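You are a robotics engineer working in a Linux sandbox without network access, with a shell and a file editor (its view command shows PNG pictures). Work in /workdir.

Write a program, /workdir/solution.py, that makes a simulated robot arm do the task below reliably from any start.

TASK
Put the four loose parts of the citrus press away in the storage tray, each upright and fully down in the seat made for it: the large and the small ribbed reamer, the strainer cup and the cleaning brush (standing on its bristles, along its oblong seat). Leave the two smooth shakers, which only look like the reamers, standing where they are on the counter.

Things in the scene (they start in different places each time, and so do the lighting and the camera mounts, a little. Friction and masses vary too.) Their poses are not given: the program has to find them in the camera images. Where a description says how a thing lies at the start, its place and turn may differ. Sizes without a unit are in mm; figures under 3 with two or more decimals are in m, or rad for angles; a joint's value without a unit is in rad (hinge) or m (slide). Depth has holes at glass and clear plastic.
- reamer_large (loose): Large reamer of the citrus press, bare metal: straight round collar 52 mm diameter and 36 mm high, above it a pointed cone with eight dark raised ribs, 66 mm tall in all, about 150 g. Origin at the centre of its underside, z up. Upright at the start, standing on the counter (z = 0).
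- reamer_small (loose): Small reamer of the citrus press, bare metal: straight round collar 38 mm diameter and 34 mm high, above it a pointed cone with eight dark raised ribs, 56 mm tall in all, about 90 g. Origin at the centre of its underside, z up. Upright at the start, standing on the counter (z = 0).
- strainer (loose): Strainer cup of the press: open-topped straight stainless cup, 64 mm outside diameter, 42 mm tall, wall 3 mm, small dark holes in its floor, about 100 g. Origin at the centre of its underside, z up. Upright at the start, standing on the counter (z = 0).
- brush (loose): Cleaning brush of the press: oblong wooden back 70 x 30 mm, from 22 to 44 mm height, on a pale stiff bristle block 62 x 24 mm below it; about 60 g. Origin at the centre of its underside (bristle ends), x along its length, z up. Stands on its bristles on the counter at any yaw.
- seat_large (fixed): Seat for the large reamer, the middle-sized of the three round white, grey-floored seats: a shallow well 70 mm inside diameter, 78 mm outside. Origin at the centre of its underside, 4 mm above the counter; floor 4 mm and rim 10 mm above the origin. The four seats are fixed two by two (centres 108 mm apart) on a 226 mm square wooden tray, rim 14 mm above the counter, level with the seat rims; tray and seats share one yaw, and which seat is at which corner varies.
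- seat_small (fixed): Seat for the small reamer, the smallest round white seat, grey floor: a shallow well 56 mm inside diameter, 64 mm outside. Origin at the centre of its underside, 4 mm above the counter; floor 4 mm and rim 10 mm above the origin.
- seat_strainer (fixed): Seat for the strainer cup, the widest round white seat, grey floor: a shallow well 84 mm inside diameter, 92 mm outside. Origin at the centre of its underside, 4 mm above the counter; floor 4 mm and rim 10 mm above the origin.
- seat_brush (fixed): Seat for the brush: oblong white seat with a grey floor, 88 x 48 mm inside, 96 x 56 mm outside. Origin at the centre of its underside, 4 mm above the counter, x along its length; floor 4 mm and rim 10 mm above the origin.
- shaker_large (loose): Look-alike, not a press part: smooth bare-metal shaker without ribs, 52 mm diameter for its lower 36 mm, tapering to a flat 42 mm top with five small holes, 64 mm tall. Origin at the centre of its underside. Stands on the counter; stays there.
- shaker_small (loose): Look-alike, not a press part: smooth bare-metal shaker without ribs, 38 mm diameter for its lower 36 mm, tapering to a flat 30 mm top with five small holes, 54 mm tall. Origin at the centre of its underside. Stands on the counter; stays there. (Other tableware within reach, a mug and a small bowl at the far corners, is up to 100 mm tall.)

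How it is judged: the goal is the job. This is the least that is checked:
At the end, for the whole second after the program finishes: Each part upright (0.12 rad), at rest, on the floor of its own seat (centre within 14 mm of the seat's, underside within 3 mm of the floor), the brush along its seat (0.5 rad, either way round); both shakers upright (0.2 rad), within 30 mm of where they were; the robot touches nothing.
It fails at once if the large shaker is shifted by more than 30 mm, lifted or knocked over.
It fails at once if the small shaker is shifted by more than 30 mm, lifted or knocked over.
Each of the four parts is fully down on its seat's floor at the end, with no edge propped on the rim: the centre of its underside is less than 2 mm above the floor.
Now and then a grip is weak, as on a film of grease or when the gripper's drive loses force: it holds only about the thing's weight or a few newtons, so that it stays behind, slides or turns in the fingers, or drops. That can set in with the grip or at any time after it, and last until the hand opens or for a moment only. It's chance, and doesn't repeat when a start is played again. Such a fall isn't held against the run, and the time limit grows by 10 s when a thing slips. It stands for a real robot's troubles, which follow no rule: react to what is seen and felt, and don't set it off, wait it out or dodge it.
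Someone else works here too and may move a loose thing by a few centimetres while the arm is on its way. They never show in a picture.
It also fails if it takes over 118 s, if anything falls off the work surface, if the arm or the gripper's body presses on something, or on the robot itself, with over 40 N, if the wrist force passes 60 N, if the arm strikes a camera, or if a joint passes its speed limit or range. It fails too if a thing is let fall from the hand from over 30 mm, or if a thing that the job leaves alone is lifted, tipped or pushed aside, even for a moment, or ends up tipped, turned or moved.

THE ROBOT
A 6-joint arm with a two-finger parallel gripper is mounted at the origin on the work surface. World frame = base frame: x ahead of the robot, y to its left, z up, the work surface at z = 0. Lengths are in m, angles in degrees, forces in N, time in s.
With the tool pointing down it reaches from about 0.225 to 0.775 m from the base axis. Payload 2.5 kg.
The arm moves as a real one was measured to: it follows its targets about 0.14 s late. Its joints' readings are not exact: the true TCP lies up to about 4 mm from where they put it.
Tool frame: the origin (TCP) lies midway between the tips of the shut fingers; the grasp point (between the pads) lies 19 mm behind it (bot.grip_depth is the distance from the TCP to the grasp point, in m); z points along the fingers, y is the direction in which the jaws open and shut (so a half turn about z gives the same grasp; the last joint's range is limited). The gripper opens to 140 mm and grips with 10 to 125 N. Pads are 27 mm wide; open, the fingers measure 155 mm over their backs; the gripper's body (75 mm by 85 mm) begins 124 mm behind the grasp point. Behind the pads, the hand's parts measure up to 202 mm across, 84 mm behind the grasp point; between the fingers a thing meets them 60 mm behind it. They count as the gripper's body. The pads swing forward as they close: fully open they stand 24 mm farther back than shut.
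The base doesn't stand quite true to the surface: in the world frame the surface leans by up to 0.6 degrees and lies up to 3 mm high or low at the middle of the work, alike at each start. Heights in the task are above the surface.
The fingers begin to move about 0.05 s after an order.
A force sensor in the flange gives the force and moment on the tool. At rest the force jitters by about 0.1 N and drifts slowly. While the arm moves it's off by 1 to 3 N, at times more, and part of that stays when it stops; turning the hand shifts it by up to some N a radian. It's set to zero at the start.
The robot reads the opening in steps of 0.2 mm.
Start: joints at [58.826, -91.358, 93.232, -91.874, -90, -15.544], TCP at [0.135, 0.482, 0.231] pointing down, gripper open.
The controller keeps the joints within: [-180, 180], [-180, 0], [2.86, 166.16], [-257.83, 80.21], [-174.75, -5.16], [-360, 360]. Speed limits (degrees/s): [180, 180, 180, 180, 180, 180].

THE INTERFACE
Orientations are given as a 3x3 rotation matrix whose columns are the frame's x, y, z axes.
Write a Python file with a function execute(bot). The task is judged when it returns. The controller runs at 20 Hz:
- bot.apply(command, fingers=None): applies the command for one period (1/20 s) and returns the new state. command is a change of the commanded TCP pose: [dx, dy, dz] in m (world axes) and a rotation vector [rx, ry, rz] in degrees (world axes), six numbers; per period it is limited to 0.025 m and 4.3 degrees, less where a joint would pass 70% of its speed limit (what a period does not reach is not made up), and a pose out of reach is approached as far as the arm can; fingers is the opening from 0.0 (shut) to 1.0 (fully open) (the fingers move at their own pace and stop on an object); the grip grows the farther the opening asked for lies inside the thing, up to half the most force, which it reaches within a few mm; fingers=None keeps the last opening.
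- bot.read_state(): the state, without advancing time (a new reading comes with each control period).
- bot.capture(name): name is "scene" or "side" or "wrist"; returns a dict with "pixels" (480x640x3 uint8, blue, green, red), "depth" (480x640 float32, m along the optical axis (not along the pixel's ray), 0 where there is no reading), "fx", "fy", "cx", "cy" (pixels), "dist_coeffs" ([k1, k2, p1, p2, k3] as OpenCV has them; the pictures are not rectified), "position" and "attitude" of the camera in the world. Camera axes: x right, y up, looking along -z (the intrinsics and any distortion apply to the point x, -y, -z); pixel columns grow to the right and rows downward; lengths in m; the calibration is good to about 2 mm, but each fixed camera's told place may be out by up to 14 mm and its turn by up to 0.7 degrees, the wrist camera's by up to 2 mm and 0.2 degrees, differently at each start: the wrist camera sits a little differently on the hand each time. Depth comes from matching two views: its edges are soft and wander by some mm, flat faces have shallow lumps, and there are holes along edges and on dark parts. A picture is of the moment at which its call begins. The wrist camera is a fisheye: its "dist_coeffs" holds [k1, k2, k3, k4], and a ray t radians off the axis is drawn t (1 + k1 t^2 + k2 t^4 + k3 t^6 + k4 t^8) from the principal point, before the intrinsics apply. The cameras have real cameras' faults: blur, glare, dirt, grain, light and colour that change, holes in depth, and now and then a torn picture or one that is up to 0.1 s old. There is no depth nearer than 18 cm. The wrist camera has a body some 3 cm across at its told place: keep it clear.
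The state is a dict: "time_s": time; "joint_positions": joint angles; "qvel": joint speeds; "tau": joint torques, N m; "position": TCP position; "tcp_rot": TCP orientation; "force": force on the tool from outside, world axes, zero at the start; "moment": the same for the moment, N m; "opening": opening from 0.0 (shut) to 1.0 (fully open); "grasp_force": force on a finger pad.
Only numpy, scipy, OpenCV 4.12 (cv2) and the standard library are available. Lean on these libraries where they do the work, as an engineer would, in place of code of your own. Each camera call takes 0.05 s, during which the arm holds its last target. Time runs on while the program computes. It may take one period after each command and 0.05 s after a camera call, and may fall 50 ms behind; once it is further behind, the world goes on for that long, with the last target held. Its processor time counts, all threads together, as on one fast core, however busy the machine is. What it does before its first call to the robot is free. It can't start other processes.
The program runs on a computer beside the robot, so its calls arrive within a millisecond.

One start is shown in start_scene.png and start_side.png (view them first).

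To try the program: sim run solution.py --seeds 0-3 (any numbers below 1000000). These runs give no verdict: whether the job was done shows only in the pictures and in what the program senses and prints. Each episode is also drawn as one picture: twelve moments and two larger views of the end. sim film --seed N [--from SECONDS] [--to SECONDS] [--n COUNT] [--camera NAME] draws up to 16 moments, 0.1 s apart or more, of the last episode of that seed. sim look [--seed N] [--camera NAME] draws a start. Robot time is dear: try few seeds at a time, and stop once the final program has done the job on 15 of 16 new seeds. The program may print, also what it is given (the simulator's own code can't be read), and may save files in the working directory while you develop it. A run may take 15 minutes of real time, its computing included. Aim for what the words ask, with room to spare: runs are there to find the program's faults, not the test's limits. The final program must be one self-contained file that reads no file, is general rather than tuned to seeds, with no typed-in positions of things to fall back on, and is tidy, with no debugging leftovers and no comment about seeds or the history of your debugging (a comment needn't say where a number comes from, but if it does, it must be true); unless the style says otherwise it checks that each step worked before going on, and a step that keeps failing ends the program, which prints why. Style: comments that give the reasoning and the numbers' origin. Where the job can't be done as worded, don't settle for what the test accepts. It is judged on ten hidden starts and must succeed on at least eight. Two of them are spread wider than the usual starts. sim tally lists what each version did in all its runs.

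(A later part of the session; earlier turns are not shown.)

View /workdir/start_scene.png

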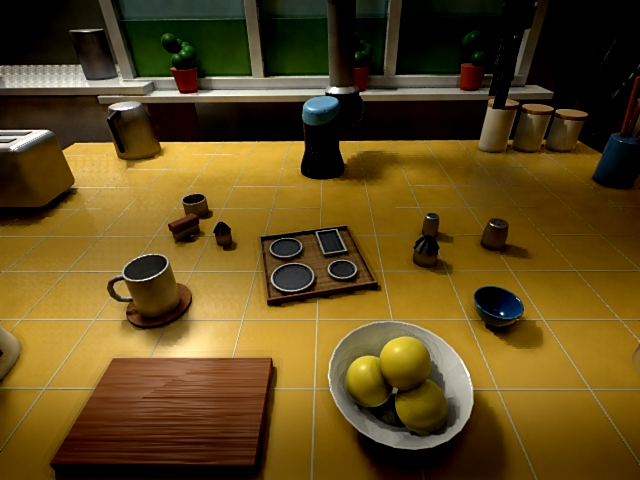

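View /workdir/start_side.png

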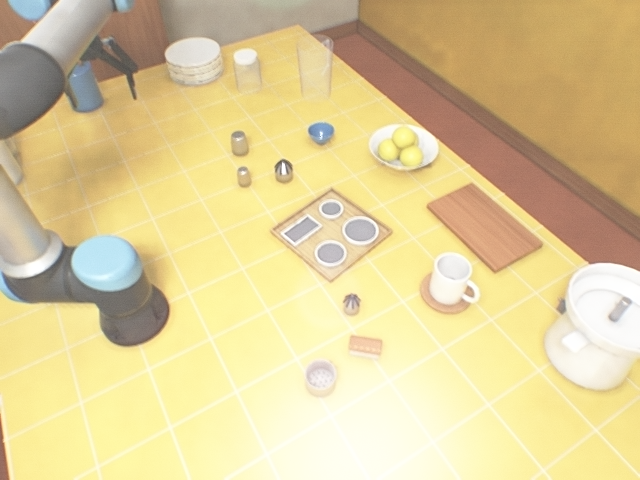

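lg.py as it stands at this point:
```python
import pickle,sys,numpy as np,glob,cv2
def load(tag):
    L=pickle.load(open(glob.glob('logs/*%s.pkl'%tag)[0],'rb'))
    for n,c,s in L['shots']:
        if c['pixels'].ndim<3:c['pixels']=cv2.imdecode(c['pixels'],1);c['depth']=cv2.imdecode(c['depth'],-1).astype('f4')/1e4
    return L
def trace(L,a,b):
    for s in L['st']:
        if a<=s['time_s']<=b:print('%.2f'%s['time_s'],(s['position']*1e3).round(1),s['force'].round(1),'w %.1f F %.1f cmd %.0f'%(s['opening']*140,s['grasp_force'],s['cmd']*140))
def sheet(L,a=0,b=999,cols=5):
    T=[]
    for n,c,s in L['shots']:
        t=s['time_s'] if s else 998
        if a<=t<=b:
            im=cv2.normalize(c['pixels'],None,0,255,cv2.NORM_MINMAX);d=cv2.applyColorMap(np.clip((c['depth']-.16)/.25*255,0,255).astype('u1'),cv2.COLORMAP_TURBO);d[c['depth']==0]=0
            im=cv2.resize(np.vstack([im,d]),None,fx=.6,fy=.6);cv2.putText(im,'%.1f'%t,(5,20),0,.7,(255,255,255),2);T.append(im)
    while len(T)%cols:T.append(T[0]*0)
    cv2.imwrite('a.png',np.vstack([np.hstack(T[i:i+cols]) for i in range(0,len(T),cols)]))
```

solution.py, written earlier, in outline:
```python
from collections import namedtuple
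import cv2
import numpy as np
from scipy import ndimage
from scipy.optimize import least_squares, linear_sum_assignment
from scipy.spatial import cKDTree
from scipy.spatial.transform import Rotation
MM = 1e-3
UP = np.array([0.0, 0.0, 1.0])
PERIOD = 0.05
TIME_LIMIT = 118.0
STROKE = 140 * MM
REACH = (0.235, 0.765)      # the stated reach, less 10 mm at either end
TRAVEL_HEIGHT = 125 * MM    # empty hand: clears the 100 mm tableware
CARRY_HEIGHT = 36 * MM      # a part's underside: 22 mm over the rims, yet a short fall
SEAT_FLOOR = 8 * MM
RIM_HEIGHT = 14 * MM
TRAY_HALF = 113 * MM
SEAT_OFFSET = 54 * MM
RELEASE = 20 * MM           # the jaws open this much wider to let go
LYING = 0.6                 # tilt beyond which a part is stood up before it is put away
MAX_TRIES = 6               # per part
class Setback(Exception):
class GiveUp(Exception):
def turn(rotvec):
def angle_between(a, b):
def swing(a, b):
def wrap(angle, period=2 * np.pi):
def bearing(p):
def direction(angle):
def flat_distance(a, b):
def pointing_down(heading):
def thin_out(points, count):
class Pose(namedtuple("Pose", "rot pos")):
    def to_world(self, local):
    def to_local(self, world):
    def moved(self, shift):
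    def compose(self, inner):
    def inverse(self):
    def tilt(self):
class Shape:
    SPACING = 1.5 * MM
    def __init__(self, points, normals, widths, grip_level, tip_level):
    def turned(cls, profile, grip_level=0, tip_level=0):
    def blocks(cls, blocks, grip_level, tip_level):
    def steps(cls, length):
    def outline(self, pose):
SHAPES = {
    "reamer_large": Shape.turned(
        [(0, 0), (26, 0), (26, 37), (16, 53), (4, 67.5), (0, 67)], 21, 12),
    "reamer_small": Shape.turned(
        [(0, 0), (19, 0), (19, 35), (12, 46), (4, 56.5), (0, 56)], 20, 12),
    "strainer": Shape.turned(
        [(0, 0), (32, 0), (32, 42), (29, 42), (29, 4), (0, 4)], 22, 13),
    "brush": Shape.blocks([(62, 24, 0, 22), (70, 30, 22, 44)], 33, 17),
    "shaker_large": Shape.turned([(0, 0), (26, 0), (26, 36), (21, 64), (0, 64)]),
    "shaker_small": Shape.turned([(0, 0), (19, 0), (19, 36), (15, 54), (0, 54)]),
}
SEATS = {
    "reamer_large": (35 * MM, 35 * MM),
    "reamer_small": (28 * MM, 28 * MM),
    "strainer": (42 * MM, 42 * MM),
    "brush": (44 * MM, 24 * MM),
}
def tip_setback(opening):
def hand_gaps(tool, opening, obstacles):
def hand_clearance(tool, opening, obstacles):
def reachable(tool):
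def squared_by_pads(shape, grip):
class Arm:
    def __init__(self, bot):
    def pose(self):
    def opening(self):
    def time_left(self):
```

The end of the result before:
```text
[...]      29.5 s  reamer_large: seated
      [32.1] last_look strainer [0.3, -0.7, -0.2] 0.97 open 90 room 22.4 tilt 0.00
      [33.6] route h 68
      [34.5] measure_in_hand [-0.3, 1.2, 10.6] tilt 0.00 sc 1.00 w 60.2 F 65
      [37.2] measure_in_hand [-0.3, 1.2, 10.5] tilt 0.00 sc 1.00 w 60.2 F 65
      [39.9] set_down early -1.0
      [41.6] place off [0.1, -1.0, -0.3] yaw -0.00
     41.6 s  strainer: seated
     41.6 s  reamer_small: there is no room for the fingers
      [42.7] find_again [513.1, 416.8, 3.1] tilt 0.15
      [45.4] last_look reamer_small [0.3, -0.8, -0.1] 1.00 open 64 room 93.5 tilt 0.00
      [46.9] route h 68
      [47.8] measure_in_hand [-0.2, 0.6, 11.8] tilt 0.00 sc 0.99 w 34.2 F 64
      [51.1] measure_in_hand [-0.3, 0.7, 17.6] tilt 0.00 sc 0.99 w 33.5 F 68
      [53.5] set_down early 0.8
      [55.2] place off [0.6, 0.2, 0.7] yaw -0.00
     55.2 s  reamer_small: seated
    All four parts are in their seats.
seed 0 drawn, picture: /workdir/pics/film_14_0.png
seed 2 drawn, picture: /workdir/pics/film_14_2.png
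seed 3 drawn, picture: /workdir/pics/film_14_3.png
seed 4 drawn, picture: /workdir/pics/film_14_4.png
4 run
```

```bash
cd /workdir; python3 -c "
from lg import *
L=load('_982');trace(L,9.4,10.2);print();trace(L,15.6,16.6);print();L=load('_332');trace(L,32,33.9);print();trace(L,55.1,57);sheet(L,43,57)"
```

View /workdir/a.png

```text
9.41 [ 459.4 -302.4   18.4] [  0.8 -10.   -0.1] w 89.9 F 0.0 cmd 90
9.46 [ 459.4 -302.4   17.7] [  1.  -10.3  -0. ] w 89.9 F 0.0 cmd 50
9.51 [ 459.5 -302.4   17.4] [  1.3 -10.2  -0.6] w 80.0 F 0.0 cmd 50
9.56 [ 459.5 -302.5   17.2] [  1.4 -10.1  -0.2] w 67.7 F 0.0 cmd 50
9.61 [ 459.9 -302.9   17.8] [  1.9 -10.3   5.3] w 61.0 F 63.9 cmd 50
9.66 [ 459.9 -302.9   17.7] [  1.1 -10.3   7.9] w 61.0 F 64.0 cmd 50
9.71 [ 459.9 -302.9   17.8] [  1.6 -10.3   6.4] w 61.0 F 64.0 cmd 50
9.76 [ 459.7 -302.7   17.9] [  0.7 -10.8   1.2] w 59.8 F 68.5 cmd 50
9.81 [ 459.4 -302.4   18.7] [  1.1 -10.6  -1.5] w 59.8 F 70.1 cmd 50
9.86 [ 459.3 -302.3   20.9] [  0.5 -10.2  -1.9] w 61.5 F 20.5 cmd 50
9.91 [ 459.3 -302.3   24.6] [  0.9 -10.   -2. ] w 61.7 F 15.0 cmd 50
9.96 [ 459.3 -302.3   29.7] [  0.6 -10.6  -2.4] w 61.9 F 14.2 cmd 50
10.01 [ 459.4 -302.4   35.9] [ 0.4 -9.6 -2.6] w 61.9 F 14.1 cmd 50
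10.06 [ 459.5 -302.5   42.8] [ 2.  -9.  -1.3] w 61.9 F 14.1 cmd 50
10.11 [ 459.5 -302.5   49.9] [  1.  -10.1  -1. ] w 61.9 F 14.1 cmd 50
10.16 [ 459.6 -302.6   56.9] [ 0.9 -9.5 -1.4] w 61.9 F 14.1 cmd 50

15.61 [523.3  81.2  26.2] [  1.1 -10.5  -0.7] w 61.9 F 14.1 cmd 50
15.66 [523.3  81.2  25.8] [  1.8 -10.3  -1.2] w 61.9 F 14.1 cmd 50
15.71 [523.3  81.2  25.5] [ 1.9 -9.8 -0.3] w 61.9 F 14.1 cmd 50
15.76 [523.3  81.2  25.1] [ 2.  -9.9 -0.5] w 61.9 F 14.1 cmd 50
15.81 [523.3  81.2  24.8] [  1.3 -10.4  -0.7] w 61.9 F 14.1 cmd 50
15.86 [523.3  81.2  24.4] [  1.1 -10.   -0.7] w 61.9 F 14.1 cmd 50
15.91 [523.3  81.2  24.1] [ 0.9 -9.4 -0.8] w 61.9 F 14.1 cmd 50
15.96 [523.4  81.2  23.8] [ 0.7 -9.8  1.5] w 61.9 F 14.0 cmd 50
16.01 [523.4  81.2  23.6] [ 0.6 -9.7  1.8] w 61.9 F 14.1 cmd 50
16.06 [523.5  81.1  23.3] [  1.  -10.1   1.5] w 61.9 F 14.2 cmd 50
16.11 [523.5  81.1  22.9] [  0.5 -10.1   1.4] w 61.9 F 14.2 cmd 50
16.16 [523.5  81.1  22.6] [ 0.7 -9.8  1.4] w 61.9 F 14.1 cmd 50
16.21 [523.5  81.1  22.3] [  0.5 -10.3   1.4] w 61.9 F 14.1 cmd 50
16.26 [523.5  81.1  21.9] [  0.7 -10.    1.7] w 61.9 F 14.1 cmd 50
16.31 [523.5  81.1  21.6] [  0.4 -10.6   1.8] w 61.9 F 14.1 cmd 50
16.36 [523.5  81.1  21.3] [  0.5 -10.2   1.9] w 61.9 F 14.1 cmd 50
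16.41 [523.5  81.1  20.9] [  0.2 -10.3   1.8] w 61.9 F 14.1 cmd 50
16.46 [523.5  81.1  20.6] [  0.7 -10.4   1.8] w 61.9 F 14.1 cmd 82
16.51 [523.4  81.2  20.3] [ 1.2 -9.8  0.1] w 71.8 F 0.0 cmd 82
16.56 [523.4  81.2  20.1] [  1.2 -10.1   0.1] w 81.2 F 0.0 cmd 82

32.08 [ 635.4 -234.7   60.4] [-0.3 -2.4 -1.6] w 27.5 F 61.9 cmd 16
32.13 [ 635.  -234.5   60.4] [ 0.  -3.1 -1.1] w 27.5 F 61.9 cmd 16
32.18 [ 633.6 -233.8   60.3] [ 0.2 -2.  -1.6] w 27.5 F 61.9 cmd 16
32.23 [ 630.8 -232.4   60.3] [ 0.8 -2.9 -1.7] w 27.5 F 61.9 cmd 16
32.28 [ 626.6 -230.2   60.3] [ 0.9 -2.4 -1.2] w 27.5 F 61.9 cmd 16
32.33 [ 620.8 -227.2   60.3] [ 0.6 -3.3 -2. ] w 27.5 F 61.9 cmd 16
32.38 [ 613.7 -223.5   60.4] [-0.2 -2.6 -1.4] w 27.5 F 61.9 cmd 16
32.43 [ 606.  -219.4   60.4] [-0.  -2.6 -1.4] w 27.5 F 61.9 cmd 16
32.48 [ 597.9 -215.1   60.5] [-0.2 -3.2 -1.7] w 27.5 F 62.0 cmd 16
32.53 [ 589.6 -210.8   60.6] [-0.7 -2.8 -1.3] w 27.5 F 62.0 cmd 16
32.58 [ 581.2 -206.4   60.6] [ 0.7 -3.2 -1.9] w 27.5 F 62.0 cmd 16
32.63 [ 572.7 -202.    60.6] [ 0.9 -2.3 -0.7] w 27.5 F 62.0 cmd 16
32.68 [ 564.2 -197.6   60.6] [ 1.5 -2.3 -0.1] w 27.5 F 62.0 cmd 16
32.73 [ 555.8 -193.1   60.6] [ 0.2 -1.9 -1.2] w 27.5 F 62.0 cmd 16
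32.78 [ 547.3 -188.7   60.7] [-0.2 -1.9 -0.3] w 27.5 F 62.0 cmd 16
32.83 [ 538.8 -184.3   60.7] [-0.6 -1.3 -0.9] w 27.5 F 62.0 cmd 16
32.88 [ 530.3 -179.8   60.7] [-0.4 -2.5 -1.7] w 27.5 F 62.0 cmd 16
32.93 [ 521.8 -175.4   60.7] [ 0.8 -2.7 -1.2] w 27.5 F 62.0 cmd 16
32.98 [ 513.4 -171.    60.7] [-0.4 -2.9 -2.1] w 27.5 F 62.0 cmd 16
33.03 [ 505.3 -166.7   60.7] [-0.4 -1.7 -1.6] w 27.5 F 62.0 cmd 16
33.08 [ 498.2 -163.    60.7] [-0.8 -1.4 -0.5] w 27.5 F 62.0 cmd 16
33.13 [ 492.5 -160.    60.6] [-1.  -1.7 -1. ] w 27.5 F 62.0 cmd 16
33.18 [ 488.3 -157.7   60.6] [-0.8 -2.  -1.9] w 27.5 F 62.0 cmd 16
33.23 [ 485.5 -155.8   60.6] [-0.  -2.5 -1.3] w 27.5 F 62.0 cmd 16
33.28 [ 483.6 -153.6   60.6] [ 0.3 -2.8 -1.2] w 27.5 F 62.0 cmd 16
33.33 [ 482.  -150.2   60.5] [ 0.2 -4.2 -0.7] w 27.5 F 62.0 cmd 16
33.38 [ 480.3 -145.3   60.5] [ 0.1 -3.6 -1.4] w 27.5 F 62.0 cmd 16
33.43 [ 478.2 -138.7   60.5] [ 0.3 -3.1 -1.8] w 27.5 F 62.0 cmd 16
33.48 [ 475.9 -130.7   60.5] [-0.9 -3.2 -1. ] w 27.5 F 62.0 cmd 16
33.53 [ 473.3 -122.    60.5] [ 0.6 -3.3 -0.2] w 27.5 F 62.0 cmd 16
33.58 [ 470.7 -112.9   60.5] [ 1.  -2.4 -0.8] w 27.5 F 61.9 cmd 16
33.63 [ 468.1 -103.8   60.6] [ 1.6 -3.7 -0.4] w 27.5 F 62.0 cmd 16
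33.68 [466.3 -95.4  61.3] [ 8.4 -9.   9.1] w 27.5 F 62.5 cmd 16
33.73 [465.  -86.4  62.2] [16.8 -2.3 17.9] w 27.5 F 64.0 cmd 16
33.78 [464.  -83.3  62.4] [-1.2  3.1 -2.1] w 27.5 F 61.9 cmd 16
33.83 [463.5 -86.1  61.4] [-0.2 -0.6 -1. ] w 27.5 F 62.0 cmd 16
33.88 [464.7 -90.2  61.3] [ 0.1 -2.  -1.2] w 27.5 F 61.5 cmd 16

55.10 [313.  361.4  15.5] [ 0.3 -0.5 -0.5] w 89.9 F 0.0 cmd 90
55.15 [313.  361.4  14.8] [ 0.7 -1.2 -0.3] w 89.9 F 0.0 cmd 50
55.20 [313.  361.4  14.5] [ 0.7 -0.9 -0.4] w 80.0 F 0.0 cmd 50
55.25 [313.  361.5  14.3] [ 0.4 -1.1 -0.4] w 67.7 F 0.0 cmd 50
55.30 [313.5 361.8  14.8] [ 0.4 -0.7  4.4] w 60.0 F 64.8 cmd 50
55.35 [313.5 361.8  14.7] [ 0.1 -1.5  8.2] w 60.0 F 65.1 cmd 50
55.40 [313.5 361.8  14.7] [ 0.6 -0.8  6.3] w 60.0 F 65.1 cmd 50
55.45 [313.2 361.6  14.9] [ 0.3 -1.  -1.6] w 60.0 F 64.4 cmd 50
55.50 [312.9 361.4  15.8] [-0.4 -1.6 -2. ] w 60.8 F 46.8 cmd 50
55.55 [312.8 361.3  18. ] [-0.  -1.6 -2.2] w 62.1 F 8.4 cmd 50
55.60 [312.8 361.3  21.7] [ 0.1 -0.4 -1.4] w 62.1 F 5.1 cmd 50
55.65 [312.9 361.4  26.7] [ 0.6 -1.1 -2. ] w 62.1 F 4.5 cmd 50
55.70 [313.  361.4  32.6] [ 0.1 -1.8 -1. ] w 62.1 F 3.9 cmd 50
55.75 [313.1 361.5  38.2] [ 0.5 -1.1 -0.9] w 62.1 F 3.2 cmd 50
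55.80 [313.2 361.6  43. ] [ 0.4 -1.  -0.6] w 59.5 F 0.0 cmd 50
55.85 [313.3 361.6  46.6] [ 0.4 -1.1  0.1] w 50.3 F 0.0 cmd 50
55.90 [313.3 361.6  48.9] [ 0.4 -1.2  0.1] w 49.9 F 0.0 cmd 50
55.95 [313.2 361.6  50.1] [ 0.5 -1.  -0.5] w 49.9 F 0.0 cmd 50
56.00 [313.2 361.6  50.6] [ 0.6 -1.1 -0.6] w 49.9 F 0.0 cmd 50
56.05 [313.1 361.5  50.9] [ 0.3 -1.4 -0.6] w 49.9 F 0.0 cmd 50
56.10 [313.1 361.5  51. ] [ 0.6 -1.6 -0.8] w 49.9 F 0.0 cmd 50
56.20 [313.1 361.5  51.1] [ 0.3 -1.3 -0.9] w 49.9 F 0.0 cmd 50
56.30 [313.1 361.5  51.1] [ 0.3 -1.3 -0.9] w 49.9 F 0.0 cmd 50
56.40 [313.1 361.5  51.1] [ 0.4 -1.5 -0.8] w 49.9 F 0.0 cmd 50
56.45 [313.1 361.5  51.1] [ 0.4 -1.1 -0.8] w 49.9 F 0.0 cmd 50
56.50 [313.1 361.5  51.1] [ 0.3 -1.5 -0.6] w 49.9 F 0.0 cmd 50
56.55 [313.1 361.5  51.1] [ 0.1 -1.4 -1.1] w 49.9 F 0.0 cmd 50
56.60 [313.1 361.5  51.1] [ 0.4 -1.1 -0.8] w 49.9 F 0.0 cmd 50
56.65 [313.1 361.5  51.1] [ 0.4 -1.5 -1.1] w 49.9 F 0.0 cmd 50
56.70 [313.1 361.5  51.1] [ 0.8 -1.3 -0.7] w 49.9 F 0.0 cmd 50
56.75 [313.1 361.5  51.1] [ 0.4 -1.4 -0.9] w 49.9 F 0.0 cmd 50
56.80 [313.1 361.5  51.1] [ 0.7 -1.2 -0.8] w 49.9 F 0.0 cmd 50
56.85 [313.1 361.5  51.1] [ 0.4 -1.5 -0.5] w 49.9 F 0.0 cmd 70
56.90 [313.1 361.5  51.1] [ 0.7 -1.2 -1.1] w 59.8 F 0.0 cmd 70
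56.95 [313.1 361.5  51.1] [ 0.5 -1.4 -1.2] w 69.2 F 0.0 cmd 70
57.00 [313.1 361.5  51.1] [ 0.7 -1.2 -1. ] w 69.9 F 0.0 cmd 70
```

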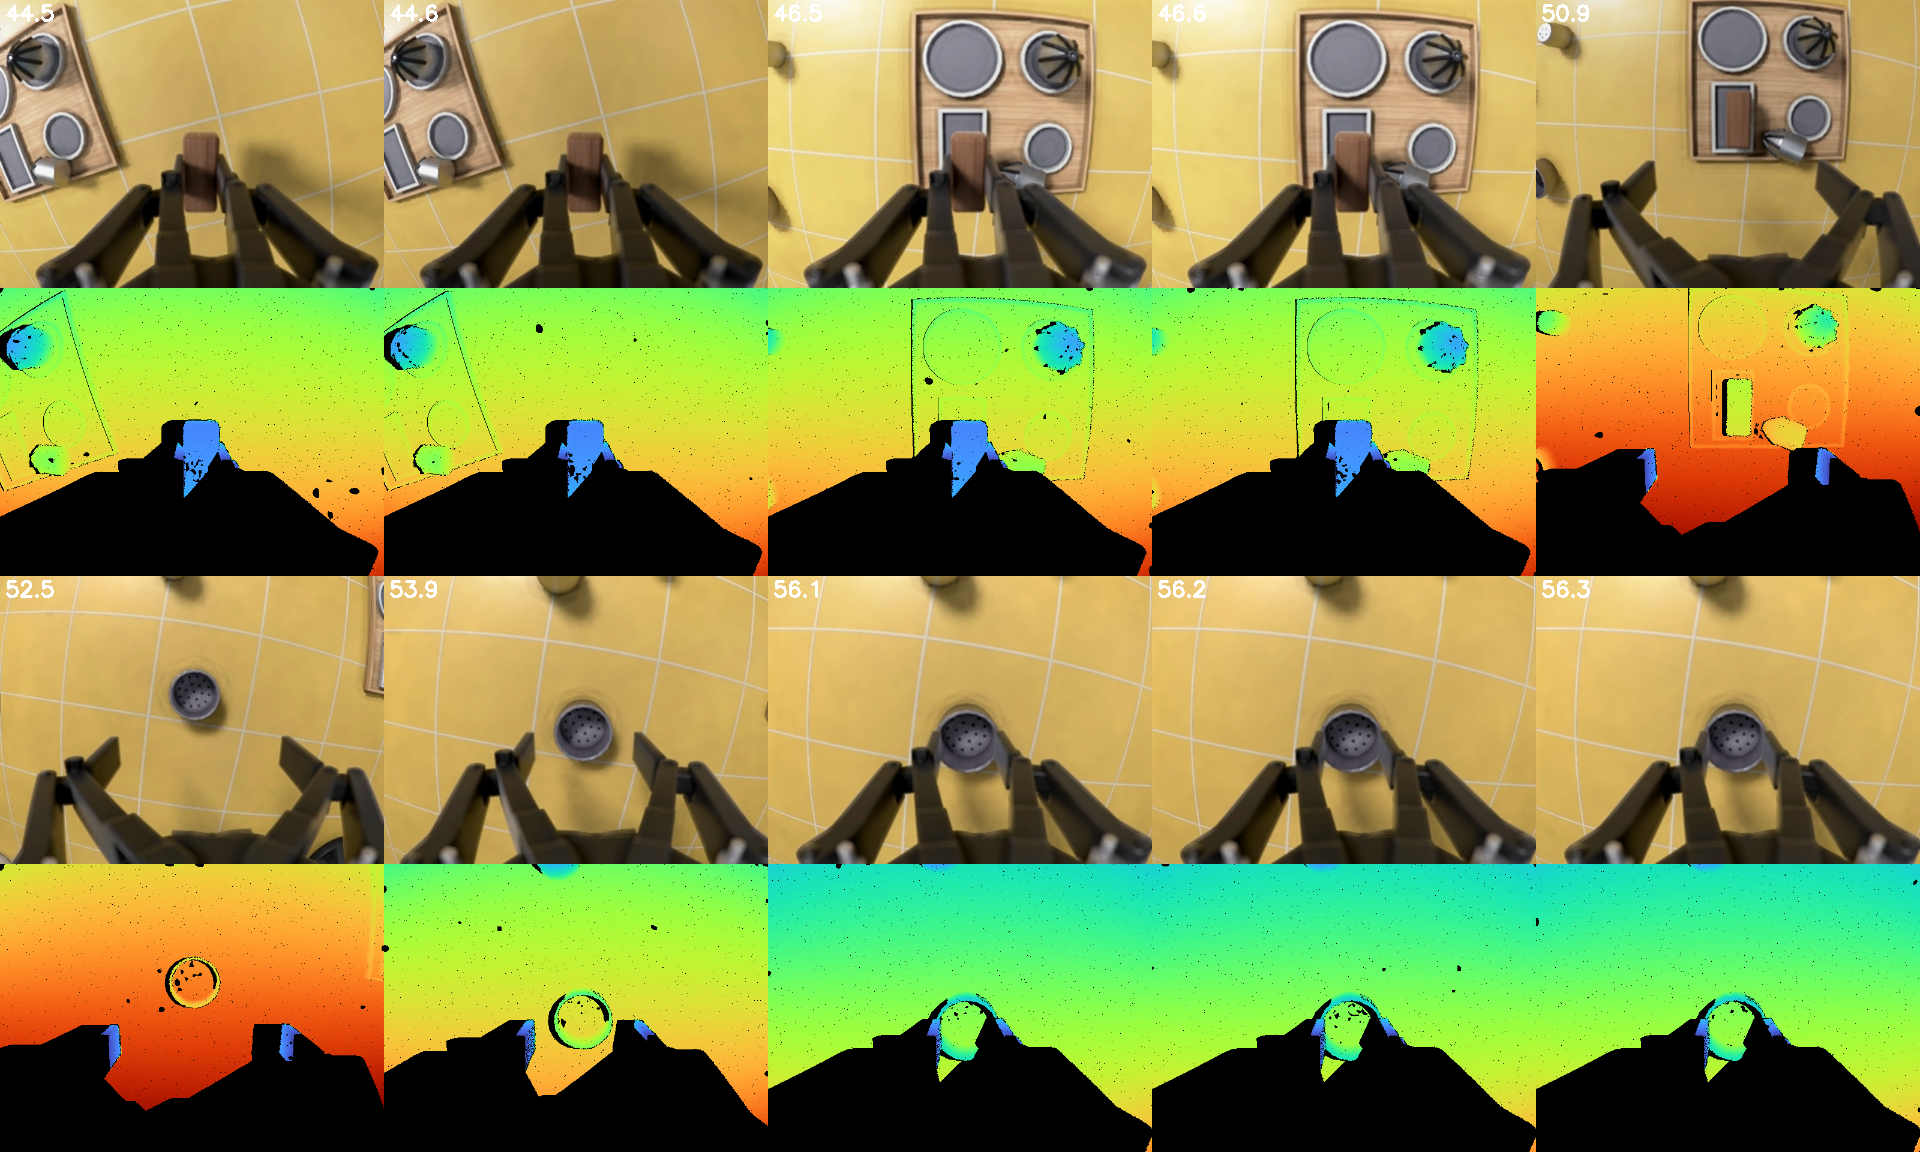

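```bash
cd /workdir; cat > rp.py <<'E'
from lg import *
import solution as S
from solution import *
class A: pass
def views(L):
    W=[(c,s) for n,c,s in L['shots'] if n=='wrist']
    T=spot_tray(Grid.tops(*(lambda v:(v.points,v.heights))(View(L['shots'][0][1]))))
    for c,s in W:
        a=A();a.pose=Pose(s['tcp_rot'],s['position']);a.opening=s['opening']*.14
        yield View(c,T,a),s
if __name__=='__main__':
  L=load(sys.argv[1])
  for v,s in views(L):
    if s['grasp_force']>1 or not float(sys.argv[2])<s['time_s']<float(sys.argv[3]):continue
    out=[]
    for cl in clusters(v.raised(),150):
        for p in pieces(cl):
            ft=fit_standing(p,v)
            if ft.name and ft.score>.5: out.append('%s %.2f %s'%(ft.name,ft.score,(np.r_[ft.pose.pos[:2],ft.pose.pos[2]-v.counter(ft.pose.pos)]*1e3).round().astype(int)))
    print('%.1f'%s['time_s'],' | '.join(out))
E
python3 rp.py _332 0 34; echo; python3 rp.py _12 0 43
cat > x.py <<'E'
def _run(self):
    self.survey()
    for d in (14,14,14,14,14,14):
        try:
            self.pick('strainer');f0=self.arm.state['grasp_force'];w0=self.arm.opening
            g=self.arm.target;self.arm.move(g.moved(UP*.012),.15);self.arm.wait(.3)
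            print('GRIP',round(w0*1e3,1),round(f0),round(self.arm.opening*1e3,1),round(self.arm.state['grasp_force']))
            self.set_down(g);self.let_go()
        except Setback as e:print(e);self.recover('strainer')
Job.run=_run
E
cat solution.py hook.py x.py > dev.py; sim run dev.py --seeds 0,3 | grep -E "seed|GRIP|peak"
```

```text
1.4 strainer 0.96 [312 362   0] | shaker_large 1.00 [492 423   0] | shaker_small 0.98 [553 316   0]
2.7 strainer 0.98 [313 359  -1] | shaker_large 1.00 [492 419   0] | shaker_small 0.98 [552 311   0]
4.2 reamer_large 0.91 [ 552 -326    2] | shaker_small 0.99 [548 312  -1] | brush 0.84 [ 637 -232    0]
5.7 reamer_large 0.94 [ 534 -307    0] | brush 0.99 [ 636 -232    0]
6.9 reamer_small 0.90 [ 347 -378    1] | reamer_large 0.95 [ 533 -304    0] | brush 0.96 [ 635 -233    0]
7.8 reamer_small 0.95 [ 346 -378    1] | reamer_large 0.95 [ 533 -304    1] | brush 0.94 [ 635 -234   -2]
8.8 reamer_small 0.97 [ 346 -378    1] | reamer_large 0.95 [ 533 -304    1]
17.0 reamer_small 0.96 [439 -81   9]
18.2 reamer_large 0.91 [ 534 -306    0] | brush 1.00 [ 634 -232    0]
19.4 reamer_large 0.96 [ 534 -306    1] | brush 1.00 [ 635 -233    0]
27.3 reamer_small 0.99 [439 -83   9] | reamer_large 0.92 [547 -74   8]
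28.5 reamer_small 0.81 [550 -81  11] | brush 0.98 [ 636 -234    0]
29.6 brush 0.95 [ 635 -235    0]

1.6 shaker_small 0.99 [393 270   0] | strainer 0.99 [534 320  -1] | reamer_small 0.96 [521 419   1]
2.7 shaker_small 1.00 [392 266   1] | strainer 0.94 [535 316   0] | reamer_small 0.97 [520 415   1]
4.2 brush 0.96 [ 385 -308    0] | shaker_small 1.00 [388 267   0] | reamer_large 0.97 [ 420 -216    1] | strainer 0.99 [530 317   0]
5.7 brush 0.91 [ 380 -306    0] | reamer_large 0.96 [ 414 -216    0] | shaker_large 0.96 [ 443 -442    0]
7.3 brush 0.95 [ 380 -308    0] | reamer_large 0.95 [ 413 -216    1] | shaker_large 1.00 [ 443 -442    0]
8.4 brush 0.96 [ 378 -309    0] | shaker_large 1.00 [ 442 -442    0]
17.9 reamer_large 0.96 [ 421 -218    0] | brush 0.91 [594  33   8]
18.9 strainer 1.00 [531 316   0] | brush 0.96 [596  35   8]
20.2 reamer_large 0.95 [ 416 -216    0] | shaker_large 0.98 [ 445 -442    0] | brush 0.88 [583  38   8]
21.3 reamer_large 0.98 [ 416 -216    0] | shaker_large 0.99 [ 445 -442    0] | brush 0.98 [593  34   8]
29.5 reamer_large 0.96 [494  71   8] | strainer 1.00 [531 317   0] | brush 0.89 [597  34   8]
30.7 shaker_small 1.00 [393 268   0] | reamer_large 0.97 [498  71   9] | strainer 0.99 [535 318   0] | reamer_small 1.00 [521 417   1] | brush 1.00 [601  36   8]
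32.1 reamer_large 0.97 [498  70   9] | strainer 0.98 [535 317   0] | reamer_small 0.99 [520 416   1]
41.6 reamer_small 0.87 [499  67  11] | strainer 0.97 [560 -67   8] | brush 1.00 [593  35   8]
42.7 shaker_small 1.00 [389 268   0] | reamer_large 0.95 [494  71   8] | strainer 0.96 [562 -64   8] | brush 0.90 [596  35   8]
seed 0: ran (45.18 s, 0.57 s of it while the program computed)
  peaks (forces smoothed over 0.04 s; joint_speed as a share of its limit): {'wrist_N': 10.37, 'joint_speed': 0.42}
    GRIP 61.0 64 59.7 71
    GRIP 60.0 66 60.0 65
    GRIP 60.0 66 60.0 65
    GRIP 60.0 66 60.0 65
    GRIP 60.0 66 61.9 10
    GRIP 60.0 66 60.0 65
seed 3: ran (46.64 s, 0.49 s of it while the program computed)
  peaks (forces smoothed over 0.04 s; joint_speed as a share of its limit): {'wrist_N': 11.38, 'joint_speed': 0.45}; upsets: ['reamer_large was moved 25 mm at 4.9 s']
    GRIP 61.5 63 61.5 63
    GRIP 61.5 63 61.5 63
    GRIP 61.5 63 61.5 22
    GRIP 60.0 65 60.0 64
    GRIP 60.0 65 60.0 64
    GRIP 60.0 65 60.0 64
seed 0 drawn, picture: /workdir/pics/film_16_0.png
seed 3 drawn, picture: /workdir/pics/film_16_3.png
```

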